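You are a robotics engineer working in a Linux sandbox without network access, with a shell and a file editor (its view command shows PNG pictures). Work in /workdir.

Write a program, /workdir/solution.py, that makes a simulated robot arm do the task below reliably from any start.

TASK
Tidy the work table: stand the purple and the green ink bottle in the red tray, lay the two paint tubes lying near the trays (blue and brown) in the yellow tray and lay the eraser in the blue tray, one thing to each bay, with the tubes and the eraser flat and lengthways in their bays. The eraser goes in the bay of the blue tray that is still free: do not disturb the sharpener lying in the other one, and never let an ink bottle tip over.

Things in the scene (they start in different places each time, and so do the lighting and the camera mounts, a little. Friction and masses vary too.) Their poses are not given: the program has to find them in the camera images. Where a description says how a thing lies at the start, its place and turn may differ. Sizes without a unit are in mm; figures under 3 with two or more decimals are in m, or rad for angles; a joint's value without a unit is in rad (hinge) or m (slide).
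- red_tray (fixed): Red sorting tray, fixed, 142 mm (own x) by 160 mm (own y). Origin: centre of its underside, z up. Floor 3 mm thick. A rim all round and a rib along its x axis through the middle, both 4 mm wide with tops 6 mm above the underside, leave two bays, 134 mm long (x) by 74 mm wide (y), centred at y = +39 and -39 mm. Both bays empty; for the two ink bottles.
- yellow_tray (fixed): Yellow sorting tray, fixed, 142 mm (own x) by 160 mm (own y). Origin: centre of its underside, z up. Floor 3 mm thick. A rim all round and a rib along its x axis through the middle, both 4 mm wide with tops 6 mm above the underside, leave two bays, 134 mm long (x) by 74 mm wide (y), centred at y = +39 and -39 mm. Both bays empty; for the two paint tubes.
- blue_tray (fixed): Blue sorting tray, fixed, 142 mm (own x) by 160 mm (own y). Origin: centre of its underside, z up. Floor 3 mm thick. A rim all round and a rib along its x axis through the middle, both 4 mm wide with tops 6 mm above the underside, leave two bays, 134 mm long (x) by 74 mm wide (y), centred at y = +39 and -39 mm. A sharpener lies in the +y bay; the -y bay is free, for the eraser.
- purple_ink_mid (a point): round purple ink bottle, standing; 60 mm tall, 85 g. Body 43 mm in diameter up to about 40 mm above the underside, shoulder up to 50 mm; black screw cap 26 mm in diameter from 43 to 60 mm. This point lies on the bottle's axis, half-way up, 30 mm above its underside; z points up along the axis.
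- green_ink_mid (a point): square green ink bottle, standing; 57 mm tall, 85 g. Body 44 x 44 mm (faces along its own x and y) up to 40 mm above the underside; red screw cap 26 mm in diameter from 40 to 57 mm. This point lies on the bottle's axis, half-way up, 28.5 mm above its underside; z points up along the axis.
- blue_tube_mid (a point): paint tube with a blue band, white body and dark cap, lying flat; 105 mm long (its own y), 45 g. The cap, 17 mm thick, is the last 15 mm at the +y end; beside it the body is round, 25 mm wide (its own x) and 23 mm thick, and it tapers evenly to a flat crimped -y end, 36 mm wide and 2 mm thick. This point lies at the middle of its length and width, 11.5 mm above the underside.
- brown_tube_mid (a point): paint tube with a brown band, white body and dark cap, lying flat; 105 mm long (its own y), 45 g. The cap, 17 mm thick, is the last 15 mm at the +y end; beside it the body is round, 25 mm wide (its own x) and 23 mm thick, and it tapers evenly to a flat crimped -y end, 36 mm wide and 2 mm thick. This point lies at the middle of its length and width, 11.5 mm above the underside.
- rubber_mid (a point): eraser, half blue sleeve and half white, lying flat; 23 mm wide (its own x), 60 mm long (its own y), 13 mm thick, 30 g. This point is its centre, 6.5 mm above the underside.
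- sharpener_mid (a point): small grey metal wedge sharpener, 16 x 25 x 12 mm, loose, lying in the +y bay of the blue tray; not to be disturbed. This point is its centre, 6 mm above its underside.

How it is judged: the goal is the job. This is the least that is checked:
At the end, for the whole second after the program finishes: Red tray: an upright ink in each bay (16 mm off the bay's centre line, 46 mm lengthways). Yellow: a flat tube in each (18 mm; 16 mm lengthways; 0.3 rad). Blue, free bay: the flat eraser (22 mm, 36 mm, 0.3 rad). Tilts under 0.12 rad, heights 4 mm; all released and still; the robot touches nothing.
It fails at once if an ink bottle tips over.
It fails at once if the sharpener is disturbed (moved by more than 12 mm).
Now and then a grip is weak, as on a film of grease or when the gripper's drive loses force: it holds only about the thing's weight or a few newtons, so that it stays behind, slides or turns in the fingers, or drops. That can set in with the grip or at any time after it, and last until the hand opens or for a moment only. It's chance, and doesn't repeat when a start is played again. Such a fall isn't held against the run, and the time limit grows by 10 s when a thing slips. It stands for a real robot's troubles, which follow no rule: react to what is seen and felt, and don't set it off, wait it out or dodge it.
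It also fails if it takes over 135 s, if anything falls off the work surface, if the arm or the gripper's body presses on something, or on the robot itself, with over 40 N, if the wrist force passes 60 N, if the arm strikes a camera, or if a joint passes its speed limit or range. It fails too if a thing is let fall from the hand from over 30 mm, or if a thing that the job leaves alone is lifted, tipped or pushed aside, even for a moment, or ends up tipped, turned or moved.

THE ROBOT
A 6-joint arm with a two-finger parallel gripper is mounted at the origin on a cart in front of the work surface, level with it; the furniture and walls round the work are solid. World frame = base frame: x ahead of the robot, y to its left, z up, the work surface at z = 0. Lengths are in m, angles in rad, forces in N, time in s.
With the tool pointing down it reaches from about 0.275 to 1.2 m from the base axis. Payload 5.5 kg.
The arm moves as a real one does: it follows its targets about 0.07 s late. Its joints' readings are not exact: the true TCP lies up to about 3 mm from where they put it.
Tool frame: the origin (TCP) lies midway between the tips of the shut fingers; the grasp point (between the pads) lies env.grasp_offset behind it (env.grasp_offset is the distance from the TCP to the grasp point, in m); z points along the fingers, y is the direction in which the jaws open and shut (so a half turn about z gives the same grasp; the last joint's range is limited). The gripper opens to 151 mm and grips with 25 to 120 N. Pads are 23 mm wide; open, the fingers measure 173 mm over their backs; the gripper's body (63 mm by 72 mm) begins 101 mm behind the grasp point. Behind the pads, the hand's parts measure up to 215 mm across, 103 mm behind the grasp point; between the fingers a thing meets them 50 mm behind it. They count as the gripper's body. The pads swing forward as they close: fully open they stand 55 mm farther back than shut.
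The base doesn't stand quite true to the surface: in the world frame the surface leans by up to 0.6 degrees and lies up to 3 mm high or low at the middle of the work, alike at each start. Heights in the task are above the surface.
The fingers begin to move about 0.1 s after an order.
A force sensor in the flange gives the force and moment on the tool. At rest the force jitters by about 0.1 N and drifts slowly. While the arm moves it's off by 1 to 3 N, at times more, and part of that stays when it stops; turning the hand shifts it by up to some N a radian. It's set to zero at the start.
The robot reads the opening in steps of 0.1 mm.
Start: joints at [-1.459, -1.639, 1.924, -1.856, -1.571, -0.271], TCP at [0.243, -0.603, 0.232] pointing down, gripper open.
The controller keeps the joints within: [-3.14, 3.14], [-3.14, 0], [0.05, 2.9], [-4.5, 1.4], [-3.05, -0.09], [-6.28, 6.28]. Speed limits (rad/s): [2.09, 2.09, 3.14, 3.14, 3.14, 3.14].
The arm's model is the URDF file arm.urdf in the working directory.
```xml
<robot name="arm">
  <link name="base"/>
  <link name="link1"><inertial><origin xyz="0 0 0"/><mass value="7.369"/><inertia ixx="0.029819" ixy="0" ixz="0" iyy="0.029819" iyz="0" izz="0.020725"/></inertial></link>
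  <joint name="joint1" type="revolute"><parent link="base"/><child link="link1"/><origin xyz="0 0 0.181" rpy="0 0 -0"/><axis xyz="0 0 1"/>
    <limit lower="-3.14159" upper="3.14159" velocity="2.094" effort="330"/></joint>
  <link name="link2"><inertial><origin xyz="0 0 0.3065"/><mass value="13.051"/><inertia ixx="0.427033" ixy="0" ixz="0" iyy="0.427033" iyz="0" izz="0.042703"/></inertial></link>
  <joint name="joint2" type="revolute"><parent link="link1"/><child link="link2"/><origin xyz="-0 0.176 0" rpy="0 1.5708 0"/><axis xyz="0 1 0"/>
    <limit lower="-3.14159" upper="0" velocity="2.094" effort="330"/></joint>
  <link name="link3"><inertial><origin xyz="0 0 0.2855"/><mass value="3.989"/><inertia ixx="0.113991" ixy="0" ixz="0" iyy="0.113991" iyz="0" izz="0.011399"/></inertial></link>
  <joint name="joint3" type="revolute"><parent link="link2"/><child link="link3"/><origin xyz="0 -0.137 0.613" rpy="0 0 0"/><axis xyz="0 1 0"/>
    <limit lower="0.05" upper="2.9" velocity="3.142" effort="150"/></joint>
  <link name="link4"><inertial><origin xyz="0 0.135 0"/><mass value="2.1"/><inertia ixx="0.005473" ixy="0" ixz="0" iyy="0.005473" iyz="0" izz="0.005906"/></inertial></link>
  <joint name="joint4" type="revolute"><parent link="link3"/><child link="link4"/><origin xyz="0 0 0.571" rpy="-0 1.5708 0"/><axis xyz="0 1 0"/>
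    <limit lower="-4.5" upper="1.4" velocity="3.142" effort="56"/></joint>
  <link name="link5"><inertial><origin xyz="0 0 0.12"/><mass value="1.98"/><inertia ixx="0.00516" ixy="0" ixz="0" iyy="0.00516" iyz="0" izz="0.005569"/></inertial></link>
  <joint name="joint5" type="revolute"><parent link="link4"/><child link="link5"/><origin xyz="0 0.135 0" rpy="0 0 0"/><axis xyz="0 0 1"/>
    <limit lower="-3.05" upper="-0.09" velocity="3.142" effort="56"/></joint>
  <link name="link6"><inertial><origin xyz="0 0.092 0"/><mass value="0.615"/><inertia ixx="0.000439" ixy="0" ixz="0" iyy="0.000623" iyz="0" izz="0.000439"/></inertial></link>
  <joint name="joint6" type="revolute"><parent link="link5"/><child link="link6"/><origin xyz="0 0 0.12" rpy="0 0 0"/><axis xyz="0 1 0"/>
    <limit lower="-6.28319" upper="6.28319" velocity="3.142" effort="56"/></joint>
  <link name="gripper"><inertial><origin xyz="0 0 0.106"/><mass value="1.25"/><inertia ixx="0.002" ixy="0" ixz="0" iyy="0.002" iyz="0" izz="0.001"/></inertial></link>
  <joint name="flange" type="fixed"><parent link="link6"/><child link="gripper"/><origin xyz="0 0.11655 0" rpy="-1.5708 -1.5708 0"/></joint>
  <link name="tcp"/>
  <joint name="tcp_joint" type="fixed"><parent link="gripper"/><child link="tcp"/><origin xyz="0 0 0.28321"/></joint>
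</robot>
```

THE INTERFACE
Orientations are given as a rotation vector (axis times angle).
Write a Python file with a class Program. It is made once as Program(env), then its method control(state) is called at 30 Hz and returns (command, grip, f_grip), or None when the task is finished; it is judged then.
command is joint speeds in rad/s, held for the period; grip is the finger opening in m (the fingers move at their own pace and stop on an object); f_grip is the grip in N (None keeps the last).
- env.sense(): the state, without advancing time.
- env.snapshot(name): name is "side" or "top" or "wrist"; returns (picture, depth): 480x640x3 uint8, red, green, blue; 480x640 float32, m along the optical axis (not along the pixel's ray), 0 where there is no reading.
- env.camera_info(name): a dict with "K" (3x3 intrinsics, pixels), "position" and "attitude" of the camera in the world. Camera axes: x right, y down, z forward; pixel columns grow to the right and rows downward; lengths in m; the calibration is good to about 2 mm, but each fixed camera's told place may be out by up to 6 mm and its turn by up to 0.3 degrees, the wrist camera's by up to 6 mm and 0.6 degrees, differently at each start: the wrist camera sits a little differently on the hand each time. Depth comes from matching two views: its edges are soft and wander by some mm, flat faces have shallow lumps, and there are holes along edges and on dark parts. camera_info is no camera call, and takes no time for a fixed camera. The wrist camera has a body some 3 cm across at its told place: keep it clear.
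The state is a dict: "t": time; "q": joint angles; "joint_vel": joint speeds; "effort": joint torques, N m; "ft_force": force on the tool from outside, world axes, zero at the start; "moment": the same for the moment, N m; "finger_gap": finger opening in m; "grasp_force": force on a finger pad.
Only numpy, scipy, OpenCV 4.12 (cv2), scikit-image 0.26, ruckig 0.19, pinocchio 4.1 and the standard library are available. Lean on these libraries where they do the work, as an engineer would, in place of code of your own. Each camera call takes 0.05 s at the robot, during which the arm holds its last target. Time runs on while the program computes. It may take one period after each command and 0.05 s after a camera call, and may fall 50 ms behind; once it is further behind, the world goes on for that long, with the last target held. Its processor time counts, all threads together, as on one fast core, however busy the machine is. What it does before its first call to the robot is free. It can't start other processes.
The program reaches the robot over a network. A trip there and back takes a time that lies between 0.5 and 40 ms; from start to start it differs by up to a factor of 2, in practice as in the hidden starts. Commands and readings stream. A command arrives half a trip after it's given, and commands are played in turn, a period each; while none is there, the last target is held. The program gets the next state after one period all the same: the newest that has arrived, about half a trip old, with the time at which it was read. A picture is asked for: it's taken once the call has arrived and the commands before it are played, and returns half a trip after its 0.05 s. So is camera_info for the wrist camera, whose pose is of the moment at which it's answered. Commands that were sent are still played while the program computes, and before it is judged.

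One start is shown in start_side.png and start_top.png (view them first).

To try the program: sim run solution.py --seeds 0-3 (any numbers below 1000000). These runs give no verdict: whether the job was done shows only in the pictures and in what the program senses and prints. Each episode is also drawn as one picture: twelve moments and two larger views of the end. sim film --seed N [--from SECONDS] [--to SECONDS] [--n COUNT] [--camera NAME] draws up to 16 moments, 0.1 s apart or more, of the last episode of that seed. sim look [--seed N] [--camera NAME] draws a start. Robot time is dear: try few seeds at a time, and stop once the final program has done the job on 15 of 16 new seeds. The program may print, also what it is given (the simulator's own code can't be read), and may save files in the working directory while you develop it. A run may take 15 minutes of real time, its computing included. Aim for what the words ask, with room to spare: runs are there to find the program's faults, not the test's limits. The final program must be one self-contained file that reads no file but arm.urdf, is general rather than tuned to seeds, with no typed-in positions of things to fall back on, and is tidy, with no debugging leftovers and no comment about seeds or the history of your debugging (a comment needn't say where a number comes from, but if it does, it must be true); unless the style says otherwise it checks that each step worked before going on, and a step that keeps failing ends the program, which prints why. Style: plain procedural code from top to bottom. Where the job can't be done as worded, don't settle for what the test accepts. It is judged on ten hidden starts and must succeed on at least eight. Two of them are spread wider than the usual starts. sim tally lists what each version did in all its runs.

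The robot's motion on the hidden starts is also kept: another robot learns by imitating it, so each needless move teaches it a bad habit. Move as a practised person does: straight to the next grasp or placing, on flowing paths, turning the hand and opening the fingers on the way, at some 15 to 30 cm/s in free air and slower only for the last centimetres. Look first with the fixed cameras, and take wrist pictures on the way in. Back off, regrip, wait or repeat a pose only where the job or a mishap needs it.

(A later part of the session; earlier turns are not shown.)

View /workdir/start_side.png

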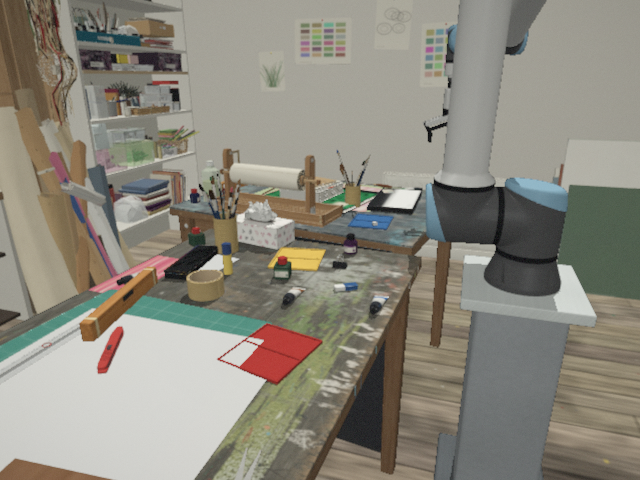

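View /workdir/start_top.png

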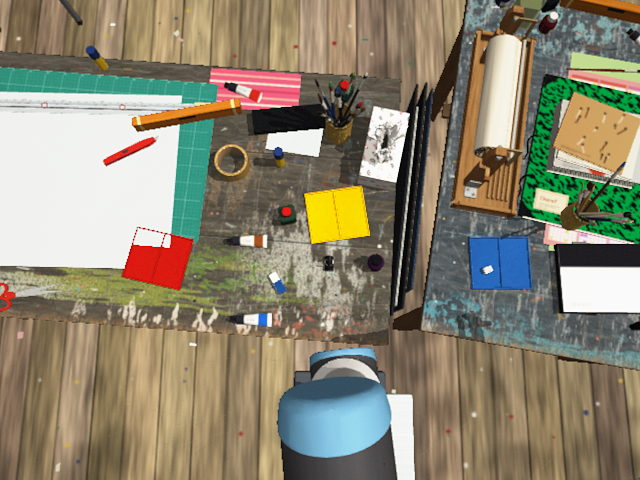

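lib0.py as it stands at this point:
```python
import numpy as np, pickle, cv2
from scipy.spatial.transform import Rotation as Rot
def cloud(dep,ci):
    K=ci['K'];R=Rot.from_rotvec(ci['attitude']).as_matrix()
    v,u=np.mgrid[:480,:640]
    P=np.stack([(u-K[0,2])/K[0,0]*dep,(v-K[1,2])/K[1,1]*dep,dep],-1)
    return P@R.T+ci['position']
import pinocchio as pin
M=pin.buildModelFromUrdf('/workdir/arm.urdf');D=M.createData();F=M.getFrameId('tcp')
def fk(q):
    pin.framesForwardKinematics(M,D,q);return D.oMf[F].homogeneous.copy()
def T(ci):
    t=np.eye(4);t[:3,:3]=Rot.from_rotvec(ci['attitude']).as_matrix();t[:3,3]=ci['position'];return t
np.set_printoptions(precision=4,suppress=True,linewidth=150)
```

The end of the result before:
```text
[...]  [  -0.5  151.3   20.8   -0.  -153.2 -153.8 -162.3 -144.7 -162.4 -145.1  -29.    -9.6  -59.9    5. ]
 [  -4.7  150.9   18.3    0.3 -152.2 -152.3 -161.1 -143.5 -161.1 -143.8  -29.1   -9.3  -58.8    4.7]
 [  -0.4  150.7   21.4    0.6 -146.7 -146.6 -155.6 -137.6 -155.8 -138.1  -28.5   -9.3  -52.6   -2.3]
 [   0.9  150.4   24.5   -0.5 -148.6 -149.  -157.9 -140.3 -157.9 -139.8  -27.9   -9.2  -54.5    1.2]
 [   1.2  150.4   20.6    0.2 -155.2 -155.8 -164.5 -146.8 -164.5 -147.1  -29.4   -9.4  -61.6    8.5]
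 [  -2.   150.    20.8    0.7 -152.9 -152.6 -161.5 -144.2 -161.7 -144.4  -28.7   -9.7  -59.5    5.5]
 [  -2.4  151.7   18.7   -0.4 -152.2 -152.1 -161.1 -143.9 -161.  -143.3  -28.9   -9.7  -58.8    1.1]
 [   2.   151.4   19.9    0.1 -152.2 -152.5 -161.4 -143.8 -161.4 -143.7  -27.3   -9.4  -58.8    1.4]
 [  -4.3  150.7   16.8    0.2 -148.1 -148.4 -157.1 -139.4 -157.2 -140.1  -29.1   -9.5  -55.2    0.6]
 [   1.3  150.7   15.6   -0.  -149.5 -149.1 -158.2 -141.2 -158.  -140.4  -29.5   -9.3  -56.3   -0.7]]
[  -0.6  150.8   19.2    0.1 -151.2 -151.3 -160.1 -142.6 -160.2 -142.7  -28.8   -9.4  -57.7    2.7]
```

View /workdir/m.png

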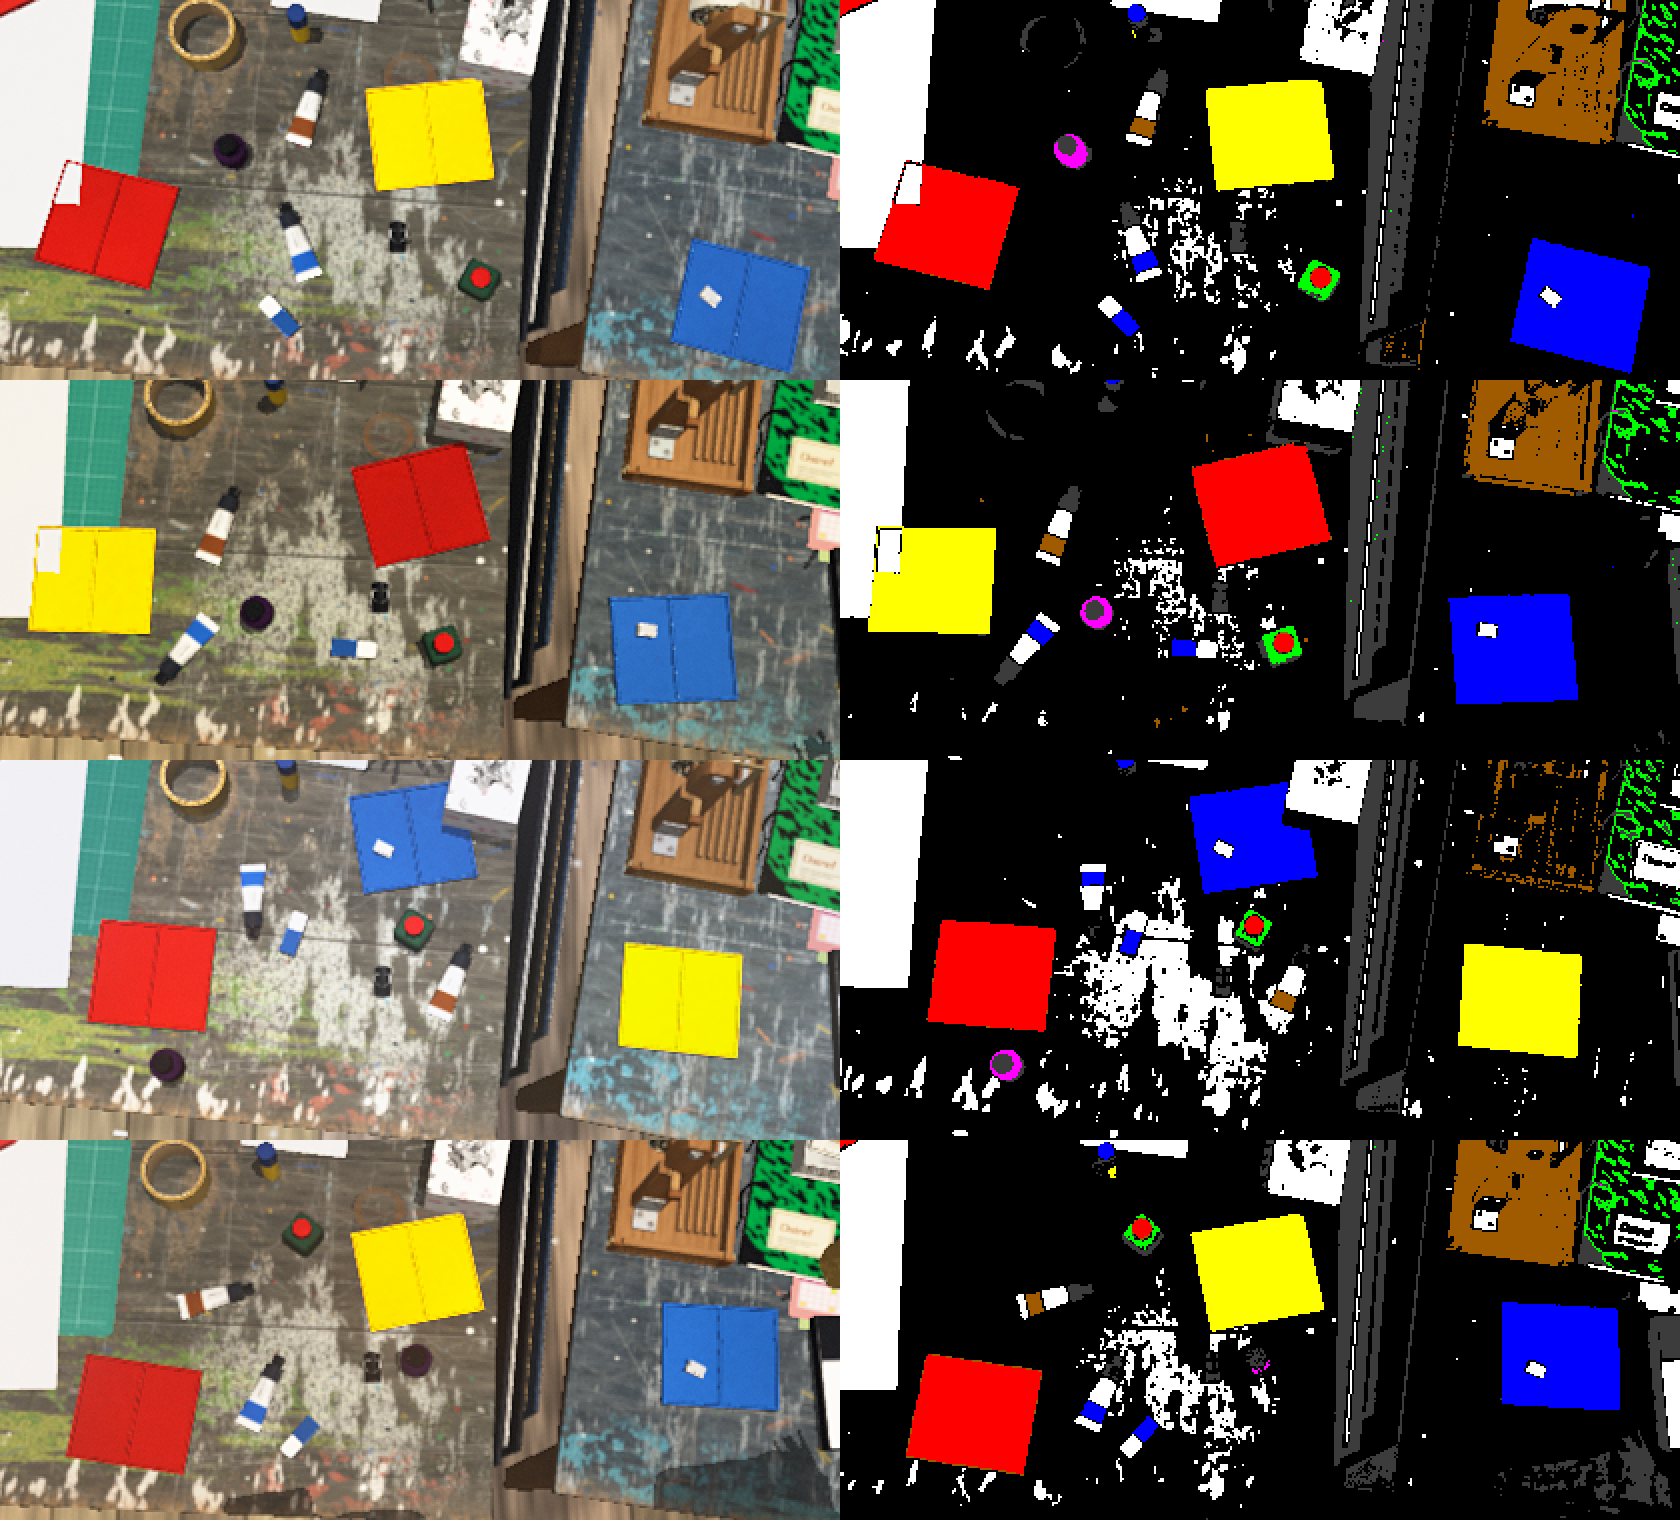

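```bash
cd /workdir; cat > survey.py <<'E'
import numpy as np, pickle, pinocchio as pin
from scipy.spatial.transform import Rotation as Rot
M=pin.buildModelFromUrdf('arm.urdf');D=M.createData();F=M.getFrameId('tcp')
def fk(q):
    pin.framesForwardKinematics(M,D,q);return D.oMf[F].homogeneous.copy()
def ik(q,p):
    c,s=np.cos(p[3]),np.sin(p[3]);R=np.array([[c,s,0],[s,-c,0],[0,0,-1]])
    for _ in range(3):
        T=fk(q);e=np.r_[p[:3]-T[:3,3],pin.log3(R@T[:3,:3].T)]
        q=q+np.linalg.solve(pin.computeFrameJacobian(M,D,q,F,pin.LOCAL_WORLD_ALIGNED),e)
    return q
class Program:
    def __init__(s,env): s.env=env;s.g=None;s.log=[];s.pics={}
    def control(s,st):
        s.st=st
        if s.g is None:
            s.q=st['q'].copy();T=fk(s.q);s.p=np.r_[T[:3,3],np.arctan2(T[1,0],T[0,0])];s.grip=.151;s.g=s.run();s.tag=''
        s.log.append((dict(st),s.p.copy(),s.tag,s.q.copy()))
        r=next(s.g,None)
        if r is None: pickle.dump((s.log,s.pics),open('/workdir/data/survey.pkl','wb'))
        return r
    def to(s,p):
        q=ik(s.q,p);v=(q-s.q)*30;s.q=q;s.p=np.array(p,float);return v,s.grip,40.
    def mv(s,p,T=None,snap=None):
        a=s.p.copy();p=np.array(p,float);T=T or max(.7,np.linalg.norm((p-a)[:3])/.22,abs(p-a)[3]/.9);n=int(T*30)
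        for i in range(1,n+1):
            u=i/n;yield s.to(a+(p-a)*u**3*(10-15*u+6*u*u))
            if snap and i==n//2: s.snap(snap)
    def wait(s,n):
        for _ in range(n): yield s.to(s.p)
    def snap(s,n,cam='wrist'):
        a=s.st;im=s.env.snapshot(cam);b=s.env.sense();s.pics[n]=(im,a,b,s.env.camera_info(cam) if 'mov' not in n else None)
    def touch(s,tag):
        s.tag=tag;yield from s.wait(8);f0=s.st['ft_force'][2]
        while s.st['ft_force'][2]-f0<5 and s.p[2]>-.015: yield s.to(s.p-[0,0,.008/30,0])
        yield from s.wait(8);s.tag=''
    def run(s):
        s.snap('start');s.grip=.06
        yield from s.mv([.43,-.049,.11,-.6]);yield from s.wait(6);s.snap('green')
        yield from s.mv([.47,.18,.09,.3]);yield from s.wait(6);s.snap('tube')
        yield from s.mv([.592,.273,.11,0]);yield from s.wait(6);s.snap('purple')
        yield from s.mv([.64,.17,.09,-.3]);yield from s.wait(6);s.snap('brown')
        yield from s.mv([.38,.21,.08,.75]);yield from s.wait(6);s.snap('eraser')
        yield from s.mv([.41,.07,.14,0]);yield from s.wait(6);s.snap('hi')
        yield from s.mv([.41,.07,.03,0],1.2,'mov1');yield from s.wait(6);s.snap('lo')
        yield from s.mv([.41,.07,.005,0]);yield from s.touch('t60');s.snap('t60')
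        yield from s.mv([.41,.07,.03,0]);s.grip=.024;s.tag='close';yield from s.wait(15)
        yield from s.mv([.41,.07,.008,0]);yield from s.touch('t24');s.snap('t24')
        yield from s.mv([.41,.07,.14,0],1.2,'mov2');s.grip=.06
        yield from s.mv([.49,.44,.09,-.3]);yield from s.wait(6);s.snap('tray')
E
sim run survey.py --seeds 0; python -c "
from lib0 import *
log,pics=pickle.load(open('data/survey.pkl','rb'))
out=[]
for n in ('green','tube','purple','brown','eraser','tray'):
    (im,dep),a,b,ci=pics[n];P=cloud(dep,ci)
    h=cv2.applyColorMap(np.clip((P[...,2]+.01)/.08*255,0,255).astype('u1'),cv2.COLORMAP_TURBO);h[dep==0]=0
    out.append(np.hstack([im[:400,80:560,::-1],h[:400,80:560]]))
cv2.imwrite('m.png',np.vstack([np.hstack(out[i:i+2]) for i in (0,2,4)]))
for st,p,tag,q in log:
    if tag: print(tag,round(st['t'],3),round(p[2]*1e3,1),round(fk(st['q'])[2,3]*1e3,1),st['ft_force'].round(1),round(st['finger_gap']*1e3,1))
print(log[-1][0]['q']-log[-1][3])
"
```

View /workdir/m.png

```text
seed 0: ran (21.92 s, 0.06 s of it while the program computed)
  peaks (forces smoothed over 0.04 s; joint_speed as a share of its limit): {'wrist_N': 38.05, 'joint_speed': 0.48}
seed 0 drawn, picture: /workdir/pics/film_13_0.png
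1 run
t60 10.917 5.0 5.0 [-6.6 -2.5  0.2] 60.0
t60 10.95 5.0 4.9 [-6.8 -2.5  0.2] 60.0
t60 10.983 5.0 4.9 [-6.6 -2.5  0.3] 60.0
t60 11.017 5.0 5.0 [-6.7 -2.5  0.2] 60.0
t60 11.05 5.0 5.0 [-6.7 -2.4  0.3] 60.0
t60 11.083 5.0 5.0 [-6.8 -2.7  0.1] 60.0
t60 11.117 5.0 5.0 [-7.  -2.6  0.2] 60.0
t60 11.15 5.0 5.0 [-6.8 -2.5 -0. ] 60.0
t60 11.183 4.7 5.0 [-6.8 -2.5  0.2] 60.0
t60 11.217 4.5 4.9 [-7.1 -2.3 -0.1] 60.0
t60 11.25 4.2 4.7 [-6.9 -2.6  0.2] 60.0
t60 11.283 3.9 4.5 [-7.1 -2.7  0. ] 60.0
t60 11.317 3.7 4.2 [-7.2 -2.9 -0.1] 60.0
t60 11.35 3.4 3.9 [-7.2 -2.5 -0.1] 60.0
t60 11.383 3.1 3.7 [-7.3 -2.7  0.1] 60.0
t60 11.417 2.9 3.4 [-7.1 -3.  -0.1] 60.0
t60 11.45 2.6 3.1 [-7.1 -2.6 -0.2] 60.0
t60 11.483 2.3 2.8 [-7.  -2.5 -0.4] 60.0
t60 11.517 2.1 2.6 [-7.  -2.6 -0.1] 60.0
t60 11.55 1.8 2.3 [-6.7 -2.3  0.1] 60.0
t60 11.583 1.5 2.0 [-6.8 -2.5 -0.1] 60.0
t60 11.617 1.3 1.8 [-7.1 -2.5  0.1] 60.0
t60 11.65 1.0 1.5 [-6.8 -2.4  0.4] 60.0
t60 11.683 0.7 1.2 [-6.7 -2.6  0.5] 60.0
t60 11.717 0.5 1.0 [-6.7 -2.7  0.1] 60.0
t60 11.75 0.2 0.7 [-6.5 -3.   0.2] 60.0
t60 11.783 -0.1 0.4 [-6.2 -2.8  0.1] 60.0
t60 11.817 -0.3 0.2 [-6.5 -2.8 -0.1] 60.0
t60 11.85 -0.6 -0.1 [-6.7 -2.8  0.1] 60.0
t60 11.883 -0.9 -0.4 [-6.6 -2.8 -0.1] 60.0
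t60 11.917 -1.1 -0.6 [-6.  -2.7  0.1] 60.0
t60 11.95 -1.4 -0.9 [-5.9 -2.8 -0.2] 60.0
t60 11.983 -1.7 -1.2 [-6.1 -2.7  0.1] 60.0
t60 12.017 -1.9 -1.4 [-6.3 -2.9 -0.3] 60.0
t60 12.05 -2.2 -1.7 [-6.6 -2.7 -0.3] 60.0
t60 12.083 -2.5 -2.0 [-6.4 -2.8  0. ] 60.0
t60 12.117 -2.7 -2.2 [-6.2 -2.7 -0. ] 60.0
t60 12.15 -3.0 -2.5 [-6.1 -2.8 -0. ] 60.0
t60 12.183 -3.3 -2.8 [-6.4 -2.6 -0.1] 60.0
t60 12.217 -3.5 -3.0 [-6.6 -2.6 -0.1] 60.0
t60 12.25 -3.8 -3.3 [-6.5 -2.3  0. ] 60.0
t60 12.283 -4.1 -3.6 [-6.7 -2.5 -0.1] 60.0
t60 12.317 -4.3 -3.8 [-6.6 -2.3 -0.1] 60.0
t60 12.35 -4.6 -4.1 [-6.6 -2.3  0.1] 60.0
t60 12.383 -4.9 -4.4 [-7.  -2.2  0.3] 60.0
t60 12.417 -5.1 -4.6 [-7.2 -2.3 -0.1] 60.0
t60 12.45 -5.4 -4.9 [-7.  -2.5  0.3] 60.0
t60 12.483 -5.7 -5.2 [-6.6 -2.4  0.4] 60.0
t60 12.517 -5.9 -5.4 [-6.4 -2.3 -0.1] 60.0
t60 12.55 -6.2 -5.7 [-6.5 -2.4  0.4] 60.0
t60 12.583 -6.5 -6.0 [-6.3 -2.3  0.1] 60.0
t60 12.617 -6.7 -6.2 [-6.5 -2.4  0.4] 60.0
t60 12.65 -7.0 -6.5 [-6.4 -2.4  0.3] 60.0
t60 12.683 -7.3 -6.8 [-6.5 -2.6 -0. ] 60.0
t60 12.717 -7.5 -7.0 [-6.6 -2.4 -0.1] 60.0
t60 12.75 -7.8 -7.3 [-6.8 -2.5  0.5] 60.0
t60 12.783 -8.1 -7.6 [-6.5 -2.2  0.3] 60.0
t60 12.817 -8.3 -7.8 [-6.4 -2.4 -0.1] 60.0
t60 12.85 -8.6 -8.1 [-6.6 -2.4  0.3] 60.0
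t60 12.883 -8.9 -8.4 [-6.5 -2.4  0.4] 60.0
t60 12.917 -9.1 -8.6 [-7.4 -2.6  3.5] 60.0
t60 12.95 -9.4 -8.8 [-16.   -0.8  20.4] 60.0
t60 12.983 -9.4 -8.9 [-21.8   1.1  32.1] 60.0
t60 13.017 -9.4 -8.9 [-24.    2.1  35.6] 60.0
t60 13.05 -9.4 -8.9 [-24.3   2.   35.1] 60.0
t60 13.083 -9.4 -8.9 [-24.    1.9  34.4] 60.0
t60 13.117 -9.4 -8.9 [-23.6   1.7  33.6] 60.0
t60 13.15 -9.4 -8.9 [-23.4   1.6  33.3] 60.0
t60 13.183 -9.4 -8.9 [-23.6   1.8  33. ] 60.0
t60 13.217 -9.4 -8.9 [-23.5   1.6  33. ] 60.0
close 14.0 30.0 30.1 [-7.1 -2.2  0.2] 60.0
close 14.033 30.0 30.2 [-7.2 -2.2 -0.1] 60.0
close 14.067 30.0 30.1 [-7.2 -2.2 -0.3] 60.0
close 14.1 30.0 30.1 [-7.3 -2.3 -0.1] 56.2
close 14.133 30.0 30.1 [-7.  -2.3 -0.6] 51.0
close 14.167 30.0 30.0 [-7.1 -2.2 -0.4] 45.7
close 14.2 30.0 30.0 [-6.9 -2.3 -0.5] 40.4
close 14.233 30.0 30.0 [-7.1 -2.5 -0.2] 35.0
close 14.267 30.0 30.0 [-7.4 -2.6 -0.2] 29.7
close 14.3 30.0 30.0 [-7.  -2.3 -0.3] 24.9
close 14.333 30.0 30.0 [-7.1 -2.3 -0.3] 24.1
close 14.367 30.0 30.0 [-7.3 -2.3 -0.2] 24.0
close 14.4 30.0 30.0 [-7.  -2.4 -0.4] 24.0
close 14.433 30.0 30.0 [-7.1 -2.7 -0.6] 24.0
close 14.467 30.0 30.0 [-7.1 -2.5 -0.2] 24.0
close 14.5 30.0 30.0 [-7.2 -2.2 -0.3] 24.0
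close 14.533 29.8 30.0 [-6.9 -2.4 -0. ] 24.0
close 14.567 29.5 29.9 [-7.2 -2.6  0.2] 24.0
close 14.6 28.9 29.8 [-7.  -2.2  0.1] 24.0
close 14.633 28.0 29.4 [-7.1 -2.8 -0.1] 24.0
close 14.667 26.8 28.7 [-6.9 -2.5  0.3] 24.0
close 14.7 25.4 27.8 [-6.8 -2.5  0.1] 24.0
close 14.733 23.7 26.7 [-7.  -2.7  0.5] 24.0
close 14.767 21.9 25.2 [-6.5 -2.3  0.8] 24.0
close 14.8 20.0 23.6 [-6.7 -2.9  0.6] 24.0
close 14.833 18.0 21.8 [-7.1 -2.8  0.1] 24.0
close 14.867 16.1 19.9 [-7.  -3.  -0.3] 24.0
close 14.9 14.3 17.9 [-7.  -3.1 -0.1] 24.0
close 14.933 12.6 16.0 [-6.6 -2.8 -0.3] 24.0
close 14.967 11.2 14.2 [-7.  -2.6  0.2] 24.0
close 15.0 10.0 12.5 [-7.1 -2.8 -0.5] 24.0
close 15.033 9.1 11.1 [-6.8 -2.9 -0.1] 24.0
close 15.067 8.5 10.0 [-7.  -2.7  0. ] 24.0
close 15.1 8.2 9.1 [-6.8 -2.3  0.2] 24.0
close 15.133 8.0 8.5 [-7.4 -2.6 -0. ] 24.0
close 15.167 8.0 8.2 [-7.4 -2.7  0.1] 24.0
t24 15.2 8.0 8.0 [-7.2 -3.1  0.2] 24.0
t24 15.233 8.0 7.9 [-6.9 -3.3  0.3] 24.0
t24 15.267 8.0 7.9 [-7.  -3.   0.5] 24.0
t24 15.3 8.0 8.0 [-6.9 -3.   0.4] 24.0
t24 15.333 8.0 8.0 [-6.9 -2.9  0.4] 24.0
t24 15.367 8.0 8.0 [-7.1 -2.8  0.2] 24.0
t24 15.4 8.0 8.0 [-7.  -2.9  0.4] 24.0
t24 15.433 8.0 8.0 [-7.1 -2.9  0.4] 24.0
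t24 15.467 7.7 8.0 [-7.  -3.1  0.5] 24.0
t24 15.5 7.5 7.9 [-6.9 -3.2  0.6] 24.0
t24 15.533 7.2 7.7 [-7.1 -3.1  0.4] 24.0
t24 15.567 6.9 7.5 [-6.8 -3.1  0.3] 24.0
t24 15.6 6.7 7.2 [-6.7 -3.5  0.4] 24.0
t24 15.633 6.4 6.9 [-6.4 -3.   0.2] 24.0
t24 15.667 6.1 6.7 [-6.3 -2.9 -0.1] 24.0
t24 15.7 5.9 6.4 [-6.5 -2.7  0.4] 24.0
t24 15.733 5.6 6.1 [-6.1 -2.6  0.3] 24.0
t24 15.767 5.3 5.8 [-6.3 -2.8  0.3] 24.0
t24 15.8 5.1 5.6 [-6.5 -2.5 -0. ] 24.0
t24 15.833 4.8 5.3 [-6.6 -2.5  0.2] 24.0
t24 15.867 4.5 5.0 [-6.7 -2.4  0.1] 24.0
t24 15.9 4.3 4.8 [-6.6 -2.5  0. ] 24.0
t24 15.933 4.0 4.5 [-6.5 -2.2  0.2] 24.0
t24 15.967 3.7 4.2 [-6.6 -2.2 -0. ] 24.0
t24 16.0 3.5 4.0 [-6.6 -2.3  0.3] 24.0
t24 16.033 3.2 3.7 [-6.5 -2.5  0.3] 24.0
t24 16.067 2.9 3.4 [-6.5 -2.6  0. ] 24.0
t24 16.1 2.7 3.2 [-6.4 -2.3  0.3] 24.0
t24 16.133 2.4 2.9 [-6.9 -2.4  0.1] 24.0
t24 16.167 2.1 2.6 [-6.7 -2.5  0.1] 24.0
t24 16.2 1.9 2.4 [-6.7 -2.7 -0. ] 24.0
t24 16.233 1.6 2.1 [-6.7 -2.4  0.2] 24.0
t24 16.267 1.3 1.8 [-6.7 -2.8  0.5] 24.0
t24 16.3 1.1 1.6 [-6.7 -2.8  0.1] 24.0
t24 16.333 0.8 1.3 [-7.  -2.6  0.5] 24.0
t24 16.367 0.5 1.0 [-7.  -2.8  0.5] 24.0
t24 16.4 0.3 0.8 [-7.4 -2.8  0.2] 24.0
t24 16.433 -0.0 0.5 [-7.2 -3.   0.4] 24.0
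t24 16.467 -0.3 0.2 [-7.  -2.6  0.3] 24.0
t24 16.5 -0.5 -0.0 [-6.6 -2.4  0. ] 24.0
t24 16.533 -0.8 -0.3 [-6.9 -2.5  0.3] 24.0
t24 16.567 -1.1 -0.6 [-6.5 -2.3  0.2] 24.0
t24 16.6 -1.3 -0.8 [-6.6 -2.6  0.3] 24.0
t24 16.633 -1.6 -1.1 [-6.7 -2.5  0.1] 24.0
t24 16.667 -1.9 -1.4 [-6.8 -2.3  0.1] 24.0
t24 16.7 -2.1 -1.6 [-6.9 -2.3 -0.1] 24.0
t24 16.733 -2.4 -1.9 [-6.8 -2.1  0.2] 24.0
t24 16.767 -2.7 -2.2 [-7.  -2.6 -0.1] 24.0
t24 16.8 -2.9 -2.4 [-6.6 -2.4  0. ] 24.0
t24 16.833 -3.2 -2.7 [-6.7 -2.4 -0.2] 24.0
t24 16.867 -3.5 -3.0 [-6.5 -2.5 -0. ] 24.0
t24 16.9 -3.7 -3.2 [-6.2 -2.5  0.1] 24.0
t24 16.933 -4.0 -3.5 [-6.3 -2.9  0. ] 24.0
t24 16.967 -4.3 -3.8 [-7.8 -3.1  3.9] 24.0
t24 17.0 -4.5 -3.9 [-15.9  -2.6  19.7] 24.0
t24 17.033 -4.5 -4.0 [-21.7  -1.5  30.7] 24.0
t24 17.067 -4.5 -4.0 [-23.9  -0.7  34. ] 24.0
t24 17.1 -4.5 -4.0 [-23.9  -0.2  33.7] 24.0
t24 17.133 -4.5 -4.0 [-23.8  -0.5  33. ] 24.0
t24 17.167 -4.5 -4.0 [-23.6  -0.7  32.4] 24.0
t24 17.2 -4.5 -4.0 [-23.4  -0.8  32.2] 24.0
t24 17.233 -4.5 -4.0 [-23.5  -0.9  32.1] 24.0
t24 17.267 -4.5 -4.0 [-23.3  -0.5  31.7] 24.0
[ 0.  0. -0.  0. -0.  0.]
```

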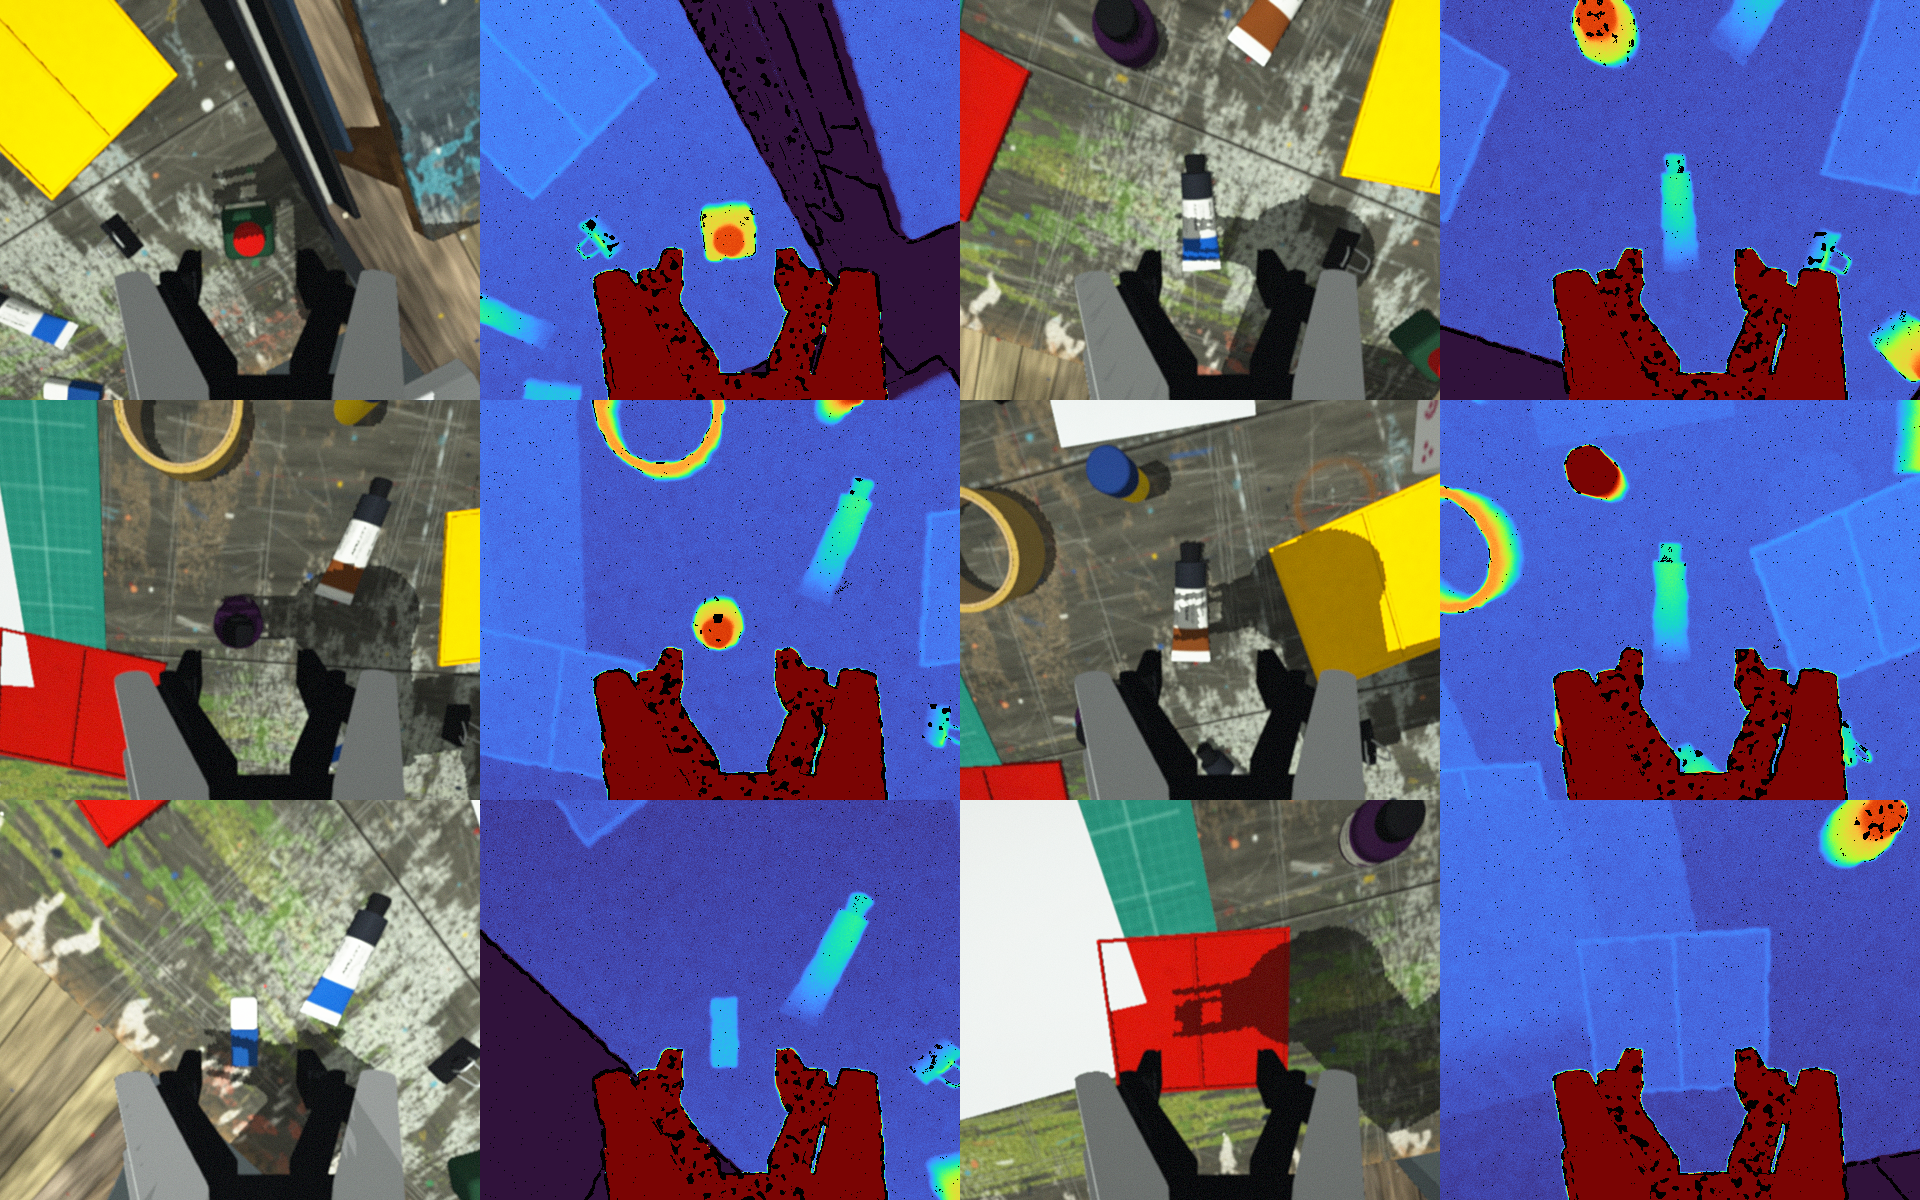

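```bash
cd /workdir; cat > a2.py <<'E'
from lib0 import *
log,pics=pickle.load(open('data/survey.pkl','rb'))
(im,dep),a,b,ci=pics['start'];X=np.linalg.inv(fk(b['q']))@T(ci)
X[:3,3]+=np.array([19.2-17.2,-1.2,-151.2+152.7])/1000
def cl(n,q=None):
    (im,dep),a,b,_=pics[n];W=fk(b['q'] if q is None else q)@X
    return im,dep,cloud(dep,dict(K=ci['K'],position=W[:3,3],attitude=Rot.from_matrix(W[:3,:3]).as_rotvec()))
def plane(P,dep,c,r=.12):
    Q=P[(dep>0)&(abs(P[...,2])<.02)&(np.hypot(P[...,0]-c[0],P[...,1]-c[1])<r)];A=np.c_[Q[:,:2]-c,np.ones(len(Q))];m=abs(Q[:,2]-np.median(Q[:,2]))<.003
    for t in (.002,.001,.001): w=np.linalg.lstsq(A[m],Q[m,2],rcond=None)[0];m=abs(A@w-Q[:,2])<t
    return w
for n in ('hi','lo','t60','t24','tube','green','eraser'):
    im,dep,P=cl(n);print(n,plane(P,dep,np.array([.41,.07]))*1000)
ts=np.array([l[0]['t'] for l in log]);
for n in('mov1','mov2'):
    _,a,b,_=pics[n];im,dep,P=cl(n);print(n,plane(P,dep,np.array([.41,.07]))*1000,a['t'],b['t'],fk(a['q'])[2,3],fk(b['q'])[2,3])
    i=np.searchsorted(ts,a['t']);print([(round(l[0]['t'],3),round(l[1][2]*1e3,1),round(fk(l[0]['q'])[2,3]*1e3,1),round(l[0]['ft_force'][2],1)) for l in log[i-2:i+6]])
out=[]
for n,c,yaw in(('tube',(.48,.182),.3),('brown',(.66,.165),-.3),('eraser',(.385,.21),.75),('purple',(.592,.273),0),('green',(.43,-.05),-.6)):
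    im,dep,P=cl(n);w=plane(P,dep,np.array(c));h=P[...,2]-w[2]-(P[...,:2]-c)@w[:2]
    m=(dep>0)&(h>.006)&(h<.065)&(np.hypot(*(P[...,:2]-c).transpose(2,0,1))<(.075 if n in('tube','brown') else .042))&(dep>.23)
    Q=P[m][:,:2];mu=np.median(Q,0);e=np.linalg.eigh(np.cov(Q.T))[1][:,1];e*=np.sign(e[0])
    if n in('purple','green'):e=np.array([np.cos(yaw),np.sin(yaw)])
    s=(P[...,:2]-mu)@e*1000;t=(P[...,:2]-mu)@[-e[1],e[0]]*1000
    print(n,mu,np.arctan2(e[1],e[0]))
    L=64 if n in('tube','brown') else 36
    for s0 in range(-L,L,3):
        k=(dep>.23)&(abs(s-s0)<1.5)
        hh=[np.median(h[k&(abs(t-t0)<1.5)])*1000 if (k&(abs(t-t0)<1.5)).any() else np.nan for t0 in range(-21,22,3)]
        print(s0,' '.join(f'{x:3.0f}' for x in hh),np.median(im[k&(abs(t)<4)],0)) if n!='brown' else 0
E
python a2.py 2>/dev/null
```

```text
hi [ 0.2311 -1.1853 -3.9153]
lo [-0.2309 -1.2704 -3.7847]
t60 [-0.0926 -1.1944 -3.8019]
t24 [-0.1456 -1.2941 -3.8097]
tube [-2.1913 -2.4107 -3.644 ]
green [ 4.8452 -1.1079 -3.0344]
eraser [-4.5958 -5.9536 -4.3311]
mov1 [ -1.0738  -1.2486 -11.8225] 9.275 9.325 0.09591175722988554 0.08812348119356045
[(9.208, np.float64(96.4), np.float64(106.8), np.float64(0.0)), (9.242, np.float64(90.7), np.float64(101.4), np.float64(0.2)), (9.275, np.float64(85.0), np.float64(95.9), np.float64(1.2)), (9.358, np.float64(79.3), np.float64(85.3), np.float64(-0.9)), (9.392, np.float64(73.6), np.float64(82.5), np.float64(3.2)), (9.425, np.float64(68.1), np.float64(78.5), np.float64(2.8)), (9.458, np.float64(62.8), np.float64(73.4), np.float64(1.3)), (9.492, np.float64(57.8), np.float64(67.9), np.float64(0.1))]
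mov2 [ 0.4894 -1.4644  6.402 ] 17.925 17.975 0.05338799647417536 0.06362626865456777
[(17.858, np.float64(52.8), np.float64(39.1), np.float64(-1.7)), (17.892, np.float64(60.2), np.float64(46.1), np.float64(-1.2)), (17.925, np.float64(67.7), np.float64(53.4), np.float64(-0.3)), (18.008, np.float64(75.2), np.float64(67.5), np.float64(0.5)), (18.042, np.float64(82.7), np.float64(70.9), np.float64(-4.1)), (18.075, np.float64(89.9), np.float64(76.3), np.float64(-2.7)), (18.108, np.float64(96.9), np.float64(83.0), np.float64(-1.5)), (18.142, np.float64(103.5), np.float64(90.2), np.float64(-0.2))]
tube [0.4807 0.1925] 0.3917999863731223
-64  -0  -0  -0  -0   0   0  -0  -0   1   0   0   0  -0   0   0 [119. 131.  88.]
-61  -0   0  -0   0  -0   0  -0  -0   0   0  -0   0  -0   0  -0 [114.  132.5  78.5]
-58   0   0   1   1   1   1   2   2   1   3   2   1   1   0  -0 [173.5 189.  161.5]
-55   0   0   1   2   1   2   2   2   2   3   3   3   2   0  -1 [248. 250. 246.]
-52  -0   0   1   2   3   3   3   3   3   3   3   3   2   0  -1 [250. 251. 248.]
-49  -0   0   3   3   4   3   3   4   4   5   4   4   3   1  -0 [242. 245. 242.]
-46  -0  -0   3   4   5   4   5   5   6   5   5   5   4   1  -1 [ 64.   87.5 123. ]
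-43  -1   0   3   5   6   6   6   7   7   7   7   6   4   0  -0 [ 16.5  65.5 136. ]
-40  -0   0   4   7   7   7   8   7   7   7   8   7   4  -0  -1 [ 25.5 101.5 206.5]
-37   0   1   5   8   8   9   8   8   8   8   8   7   5  -0  -0 [ 19.   60.5 124. ]
-34  -0   1   8   9   9  10   9  10   9   9   9   8   4   0  -0 [ 19.   61.5 130. ]
-31   0   0   7  10  10  10  10  11  11  11  10   9   5  -0   0 [ 22.  70. 146.]
-28  -0  -0   4  10  11  12  12  12  12  11  11  10   4  -0   1 [ 21.5  58.  112.5]
-25  -0  -0   4  10  12  12  13  13  13  12  11   9   2   0  -0 [ 30.  96. 147.]
-22  -0   0   7  11  13  14  14  14  13  12  11   9   1  -0  -0 [149. 152. 144.]
-19  -1   1   7  12  14  14  15  14  14  13  12   9   2  -0  -0 [150. 153. 144.]
-16  -0   0   8  13  15  15  16  16  15  14  13  10   3  -1  -0 [145.5 153.  142.5]
-13  -0   0   8  13  15  16  17  17  16  15  14  12   7   1  -0 [125. 127. 119.]
-10  -0   0  10  15  16  17  18  18  17  16  14  13   2   0   0 [130. 135. 128.]
-7  -0   0  10  15  17  19  19  19  18  16  15  12   2   0   0 [123. 128. 122.]
-4  -0  -0   6  15  17  18  19  19  18  17  14  13   2   0   1 [190.5 197.  185. ]
-1   0   0   4  16  18  19  20  20  19  17  15  11   1   0   1 [243.5 245.  240. ]
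2  -1  -0   4  16  18  20  21  20  20  19  17  11   0   0   0 [242.5 245.  239.5]
5  -0  -0   4  15  18  20  21  21  21  19  16  11   0  -0   0 [242. 245. 239.]
8  -0   0   6  16  19  21  22  22  21  19  17   7  -0  -0  -0 [243.5 247.5 241.5]
11  -0   0   8  16  19  21  22  22  21  20  16   2   1  -0   0 [247. 250. 244.]
14  -0  -0  10  17  20  21  22  23  22  21  17   3   1  -0  -0 [47. 50. 61.]
17   0   0   6  17  20  22  22  22  22  21  17   5   0  -0   0 [44.5 49.  58. ]
20   0  -0   5  18  20  22  22  23  22  20  18   4  -0  -0   0 [45. 51. 58.]
23   0   0   8  18  21  22  22  23  22  21  18   3  -0  -0   0 [46. 51. 58.]
26  -0   0   2  18  21  22  23  23  22  21  16   2   0  -0  -0 [47.  51.5 59.5]
29  -0   0   3  17  21  23  23  23  22  20  11   1   1   0  -0 [46. 51. 58.]
32  -0  -0   2  14  19  22  22  23  20  17   9   1   0  -0   0 [41. 48. 55.]
35   0   0   0   2  12  18  19  19  16   3  -0  -0  -0   0   1 [28. 31. 32.]
38  -0  -1   0   3  15  20  19  19  17   6  -0  -0  -1  -1  -0 [29. 32. 34.]
41  -0   0  -0   2  18  19  20  19  17   4   0  -0  -1  -1  -0 [30.  32.5 34. ]
44  -0   0   0   2  17  19  20  19  17   8  -0  -1  -1  -1  -0 [30.  32.5 35. ]
47  -0  -0   0   0   6  14  17  16  14   6  -0  -0  -0   0  -0 [34.  34.  35.5]
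50   0   1   0  -0   0   0   0   1   0  -0   0  -0  -0  -0   0 [108. 111.  98.]
53   0   0  -0   0   0   0   0   0  -0  -0  -0  -0  -1  -0   0 [99.  98.5 85. ]
56   0   0   0   0   0   0   0  -0   0  -0   0   0  -0  -0  -0 [101. 102.  88.]
59   0   0  -1   1   0   0  -0   0   0   0  -0   0  -1  -0   0 [100. 101.  87.]
62  -0  -0  -0   0   1  -0  -0   0   1  -0  -0  -1   0   0   0 [100.  102.   87.5]
brown [0.6673 0.1748] -0.29346859567503786
eraser [0.3772 0.2102] 0.7609771746913037
-36  -1  -0   0   1   3   1   2   2   2   3   2   1  -1  -0  -0 [129. 129. 118.]
-33  -0   0   0   2   7   6   6   7   6   8   6   3   0   0   0 [103.  107.5 124.5]
-30  -0  -0   0   2  11  12  12  11  12  12  12   7   0   0  -0 [ 55.5 105.  176.5]
-27  -0   0   0   3  13  13  13  13  13  13  13   8   1  -0  -0 [ 39. 109. 196.]
-24   0   0   0   2  12  13  13  13  13  13  13   6   0  -0  -0 [ 36. 107. 194.]
-21  -0  -0  -0   2  13  13  12  13  13  13  13   9   0  -0  -1 [ 38. 109. 196.]
-18   0  -0  -0   4  13  13  13  14  13  13  12   6   0  -0  -0 [ 38. 108. 194.]
-15  -0  -0   0   8  13  13  13  13  13  13  13   9  -0  -1  -0 [ 35.  98. 181.]
-12   0   0   1   8  13  13  14  13  13  13  12   4  -0  -0  -0 [23.5 53.  97.5]
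-9   0   0   0   6  13  13  13  12  13  12  12   2  -1  -0  -0 [22. 50. 94.]
-6   0   0   0   3  13  13  13  13  13  13  13   1  -0   0  -0 [22.5 53.5 98. ]
-3   0   0   0   2  12  13  13  13  13  13  12   2  -0  -0   0 [ 38.  105.5 190.5]
0   0   0   1   2  12  13  13  13  13  12  12   3   1   0   0 [ 37. 107. 196.]
3   0  -0   0   2  11  13  13  13  13  12  12   4   0   0   0 [166.  190.  223.5]
6  -0   0  -0   1  11  12  13  12  12  13  12   3   0   0   1 [254. 255. 254.]
9   0  -0  -0   1  12  13  13  13  12  13  11   1  -0  -0   0 [254. 255. 254.]
12  -0  -0  -0   1  11  12  13  12  13  13  12   4   0   0   0 [254. 254. 254.]
15   0  -0  -0   1  11  12  12  12  12  12  12   6   0   0  -0 [254. 254. 254.]
18   0  -0   0   1  11  12  13  12  12  12  12   6   0  -0   0 [254. 255. 254.]
21   0  -0   0   1  11  12  12  12  12  12  12   7   0   0   0 [254. 255. 254.]
24   1   0  -0   2  11  12  12  13  12  12  12   4   0   0   0 [254. 255. 254.]
27  -0   0   0   2  11  12  11  11  11  11  10   1   0   1   1 [254. 255. 254.]
30   0   0  -0  -1   1   4   1   0   1   0   1   0   0  -0  -0 [145.5 164.  123.5]
33   0  -0  -0  -0  -0  -0   0  -0   0  -0  -1  -0   0  -0   0 [143. 164. 120.]
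purple [0.5999 0.2796] 0.0
-36   0   0   1   4   6  10   7  13  10   8   9   4   0  -0  -0 [110. 113.  97.]
-33  -0   1   7   8  13  16  19 nan  18  12 nan  11   6   1   1 [105. 104.  88.]
-30   1   5  11  15  17  23  23  29  26  26  22 nan  10   6   2 [92. 90. 79.]
-27   2   9  18  23  24  30  34  30  31  29  29  29  19  12   6 [93. 91. 84.]
-24   3  15  24  32  30  36  41 nan  41  38  36  29  27  19  12 [64. 55. 59.]
-21   8  23  32  35  39  44  48  45  48  45  42  37  32  24  19 [55.5 46.5 53.5]
-18  15  26  35  39  43  50  54  55  55  53  50  43  36  30  23 [35.  28.5 37. ]
-15  18  31  39  42  48  55  60  60  60  59  56  47  41  36  27 [23.5 22.5 28. ]
-12  19  35  40  44  53  60  60  61  60  60  59  54  43  40  33 [24. 25. 27.]
-9  18  38  40  45  58  60  60  61  60  60  60  58  49  41  35 [23. 24. 27.]
-6  29  39  42  46  59  60  60  61  60  60  60  58  54  41  36 [23. 26. 29.]
-3  13  38  42  47  58  60  60  60  60  60  59  59  47  41  27 [25. 26. 28.]
0   4  37  42  47  58  61  60  60  61  60  60  58  43  39  21 [24. 25. 27.]
3   1  30  40  44  52  60  60  60  60  60  58  45  41  38   6 [14. 17. 18.]
6   0   4  37  41  43  49  57 nan  43  51  44  42  40  26   1 [18. 18. 21.]
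9   0  -0  25  38  41  42  43  43  42  42  41  40  30   1   0 [31. 18. 36.]
12   0   0   0  26  37  39  39  40  40  39  35  33   2   0   1 [29. 15. 32.]
15   0  -0  -0   0  13  19  25  25  25  18   1  -0  -0   0   0 [38. 23. 41.]
18   0  -0   0   0   0  -0  -0   1   0   0   0   0  -0   0   0 [91.  90.  77.5]
21   0   0   0   0   0   0  -0   0  -0  -0  -1   0  -0  -0   0 [95. 95. 81.]
24   0   0   0   0   0  -0   0   0   0   0  -0   0  -0  -0   0 [93.5 93.  81. ]
27  -0   0  -0   0  -0  -0  -0  -0  -0  -0   0   0  -0  -0  -0 [94. 94. 80.]
30   1   1   0  -0  -0  -0  -1   0   0   0  -1   0   0   0   0 [90. 91. 78.]
33   0   0  -0  -0   0   0   0  -0  -0  -0  -0   0  -0  -0  -0 [80. 81. 70.]
green [ 0.4305 -0.0504] -0.6
-36   8   9  12  15 nan nan nan  12  16  19  18  18  20  16   8 [61. 81. 59.]
-33 nan  20  20  17  19  22  23 nan  20  26  28  30  28  24   9 [64. 80. 64.]
-30  24 nan  26  29  30 nan  26  27  27  31  33  31  34  26  14 [54. 71. 51.]
-27  29  32  32  35  33  35  38 nan  37  38  39  39  39  34  17 [67.5 66.  50. ]
-24  35  38  38  40  38  42 nan  42  40  41  40  40  40  37   6 [116.  53.  39.]
-21  39  40  40  41  44  48  49  47  44  43  41  40  40  39  27 [148.  51.  37.]
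-18  39  40  41  43  49  54  57  55  54  51  46  41  40  39  31 [220.5  30.5  24.5]
-15  39  40  41  49  54  57  57  57  57  56  52  45  40  39  30 [229.   26.5  21.5]
-12  38  40  41  51  57  58  58  57  57  57  56  48  41  39  30 [230.   26.   21.5]
-9  37  40  42  54  57  58  58  57  58  57  57  50  40  39  31 [231.  28.  21.]
-6  38  40  40  51  58  57  57  57  57  57  57  52  40  39  31 [232.  28.  21.]
-3  39  41  41  49  57  57  58  58  58  57  57  48  40  40  34 [230.  24.  19.]
0  39  40  40  44  57  57  57  57  57  57  57  44  41  40  38 [116.  18.  15.]
3  37  40  41  41  45  56  57  57  57  56  47  40  40  40  38 [113.  16.  15.]
6  34  39  40  41  41  43  49  52  48  42  40  40  40  40  39 [96. 17. 16.]
9  35  39  40  40  41  40  40  40  41  40  40  40  40  40  38 [29. 59. 39.]
12   9  40  40  40  40  40  40  39  40  39  39  39  38  37  23 [34.  69.  47.5]
15   2  26  38  38  37  37  36  36  25  26  21  23  15  19   1 [27. 50. 36.]
18  -0   0  16  17  12  15  13  13  -0   0  -0   0   0  -0   0 [74.  79.5 70.5]
21  -0   1   0   1   0  -1   0   0   0   0   0   1   1   0   0 [102. 105.  89.]
24   0  -0   0  -0  -0  -0   1   0   1   1  -0   1   0  -1   0 [ 98. 101.  87.]
27  -1  -0  -0  -0   0  -0   0   0   0  -0  -0  -0   1  -0   0 [97. 99. 84.]
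30  -0  -0   0   0  -0   0  -0   0   0   0   0   1   0   0  -0 [80. 81. 70.]
33  -1  -0   0   0   0   0   0   0   0  -0  -0   0   0  -0  -0 [46. 47. 41.]
```

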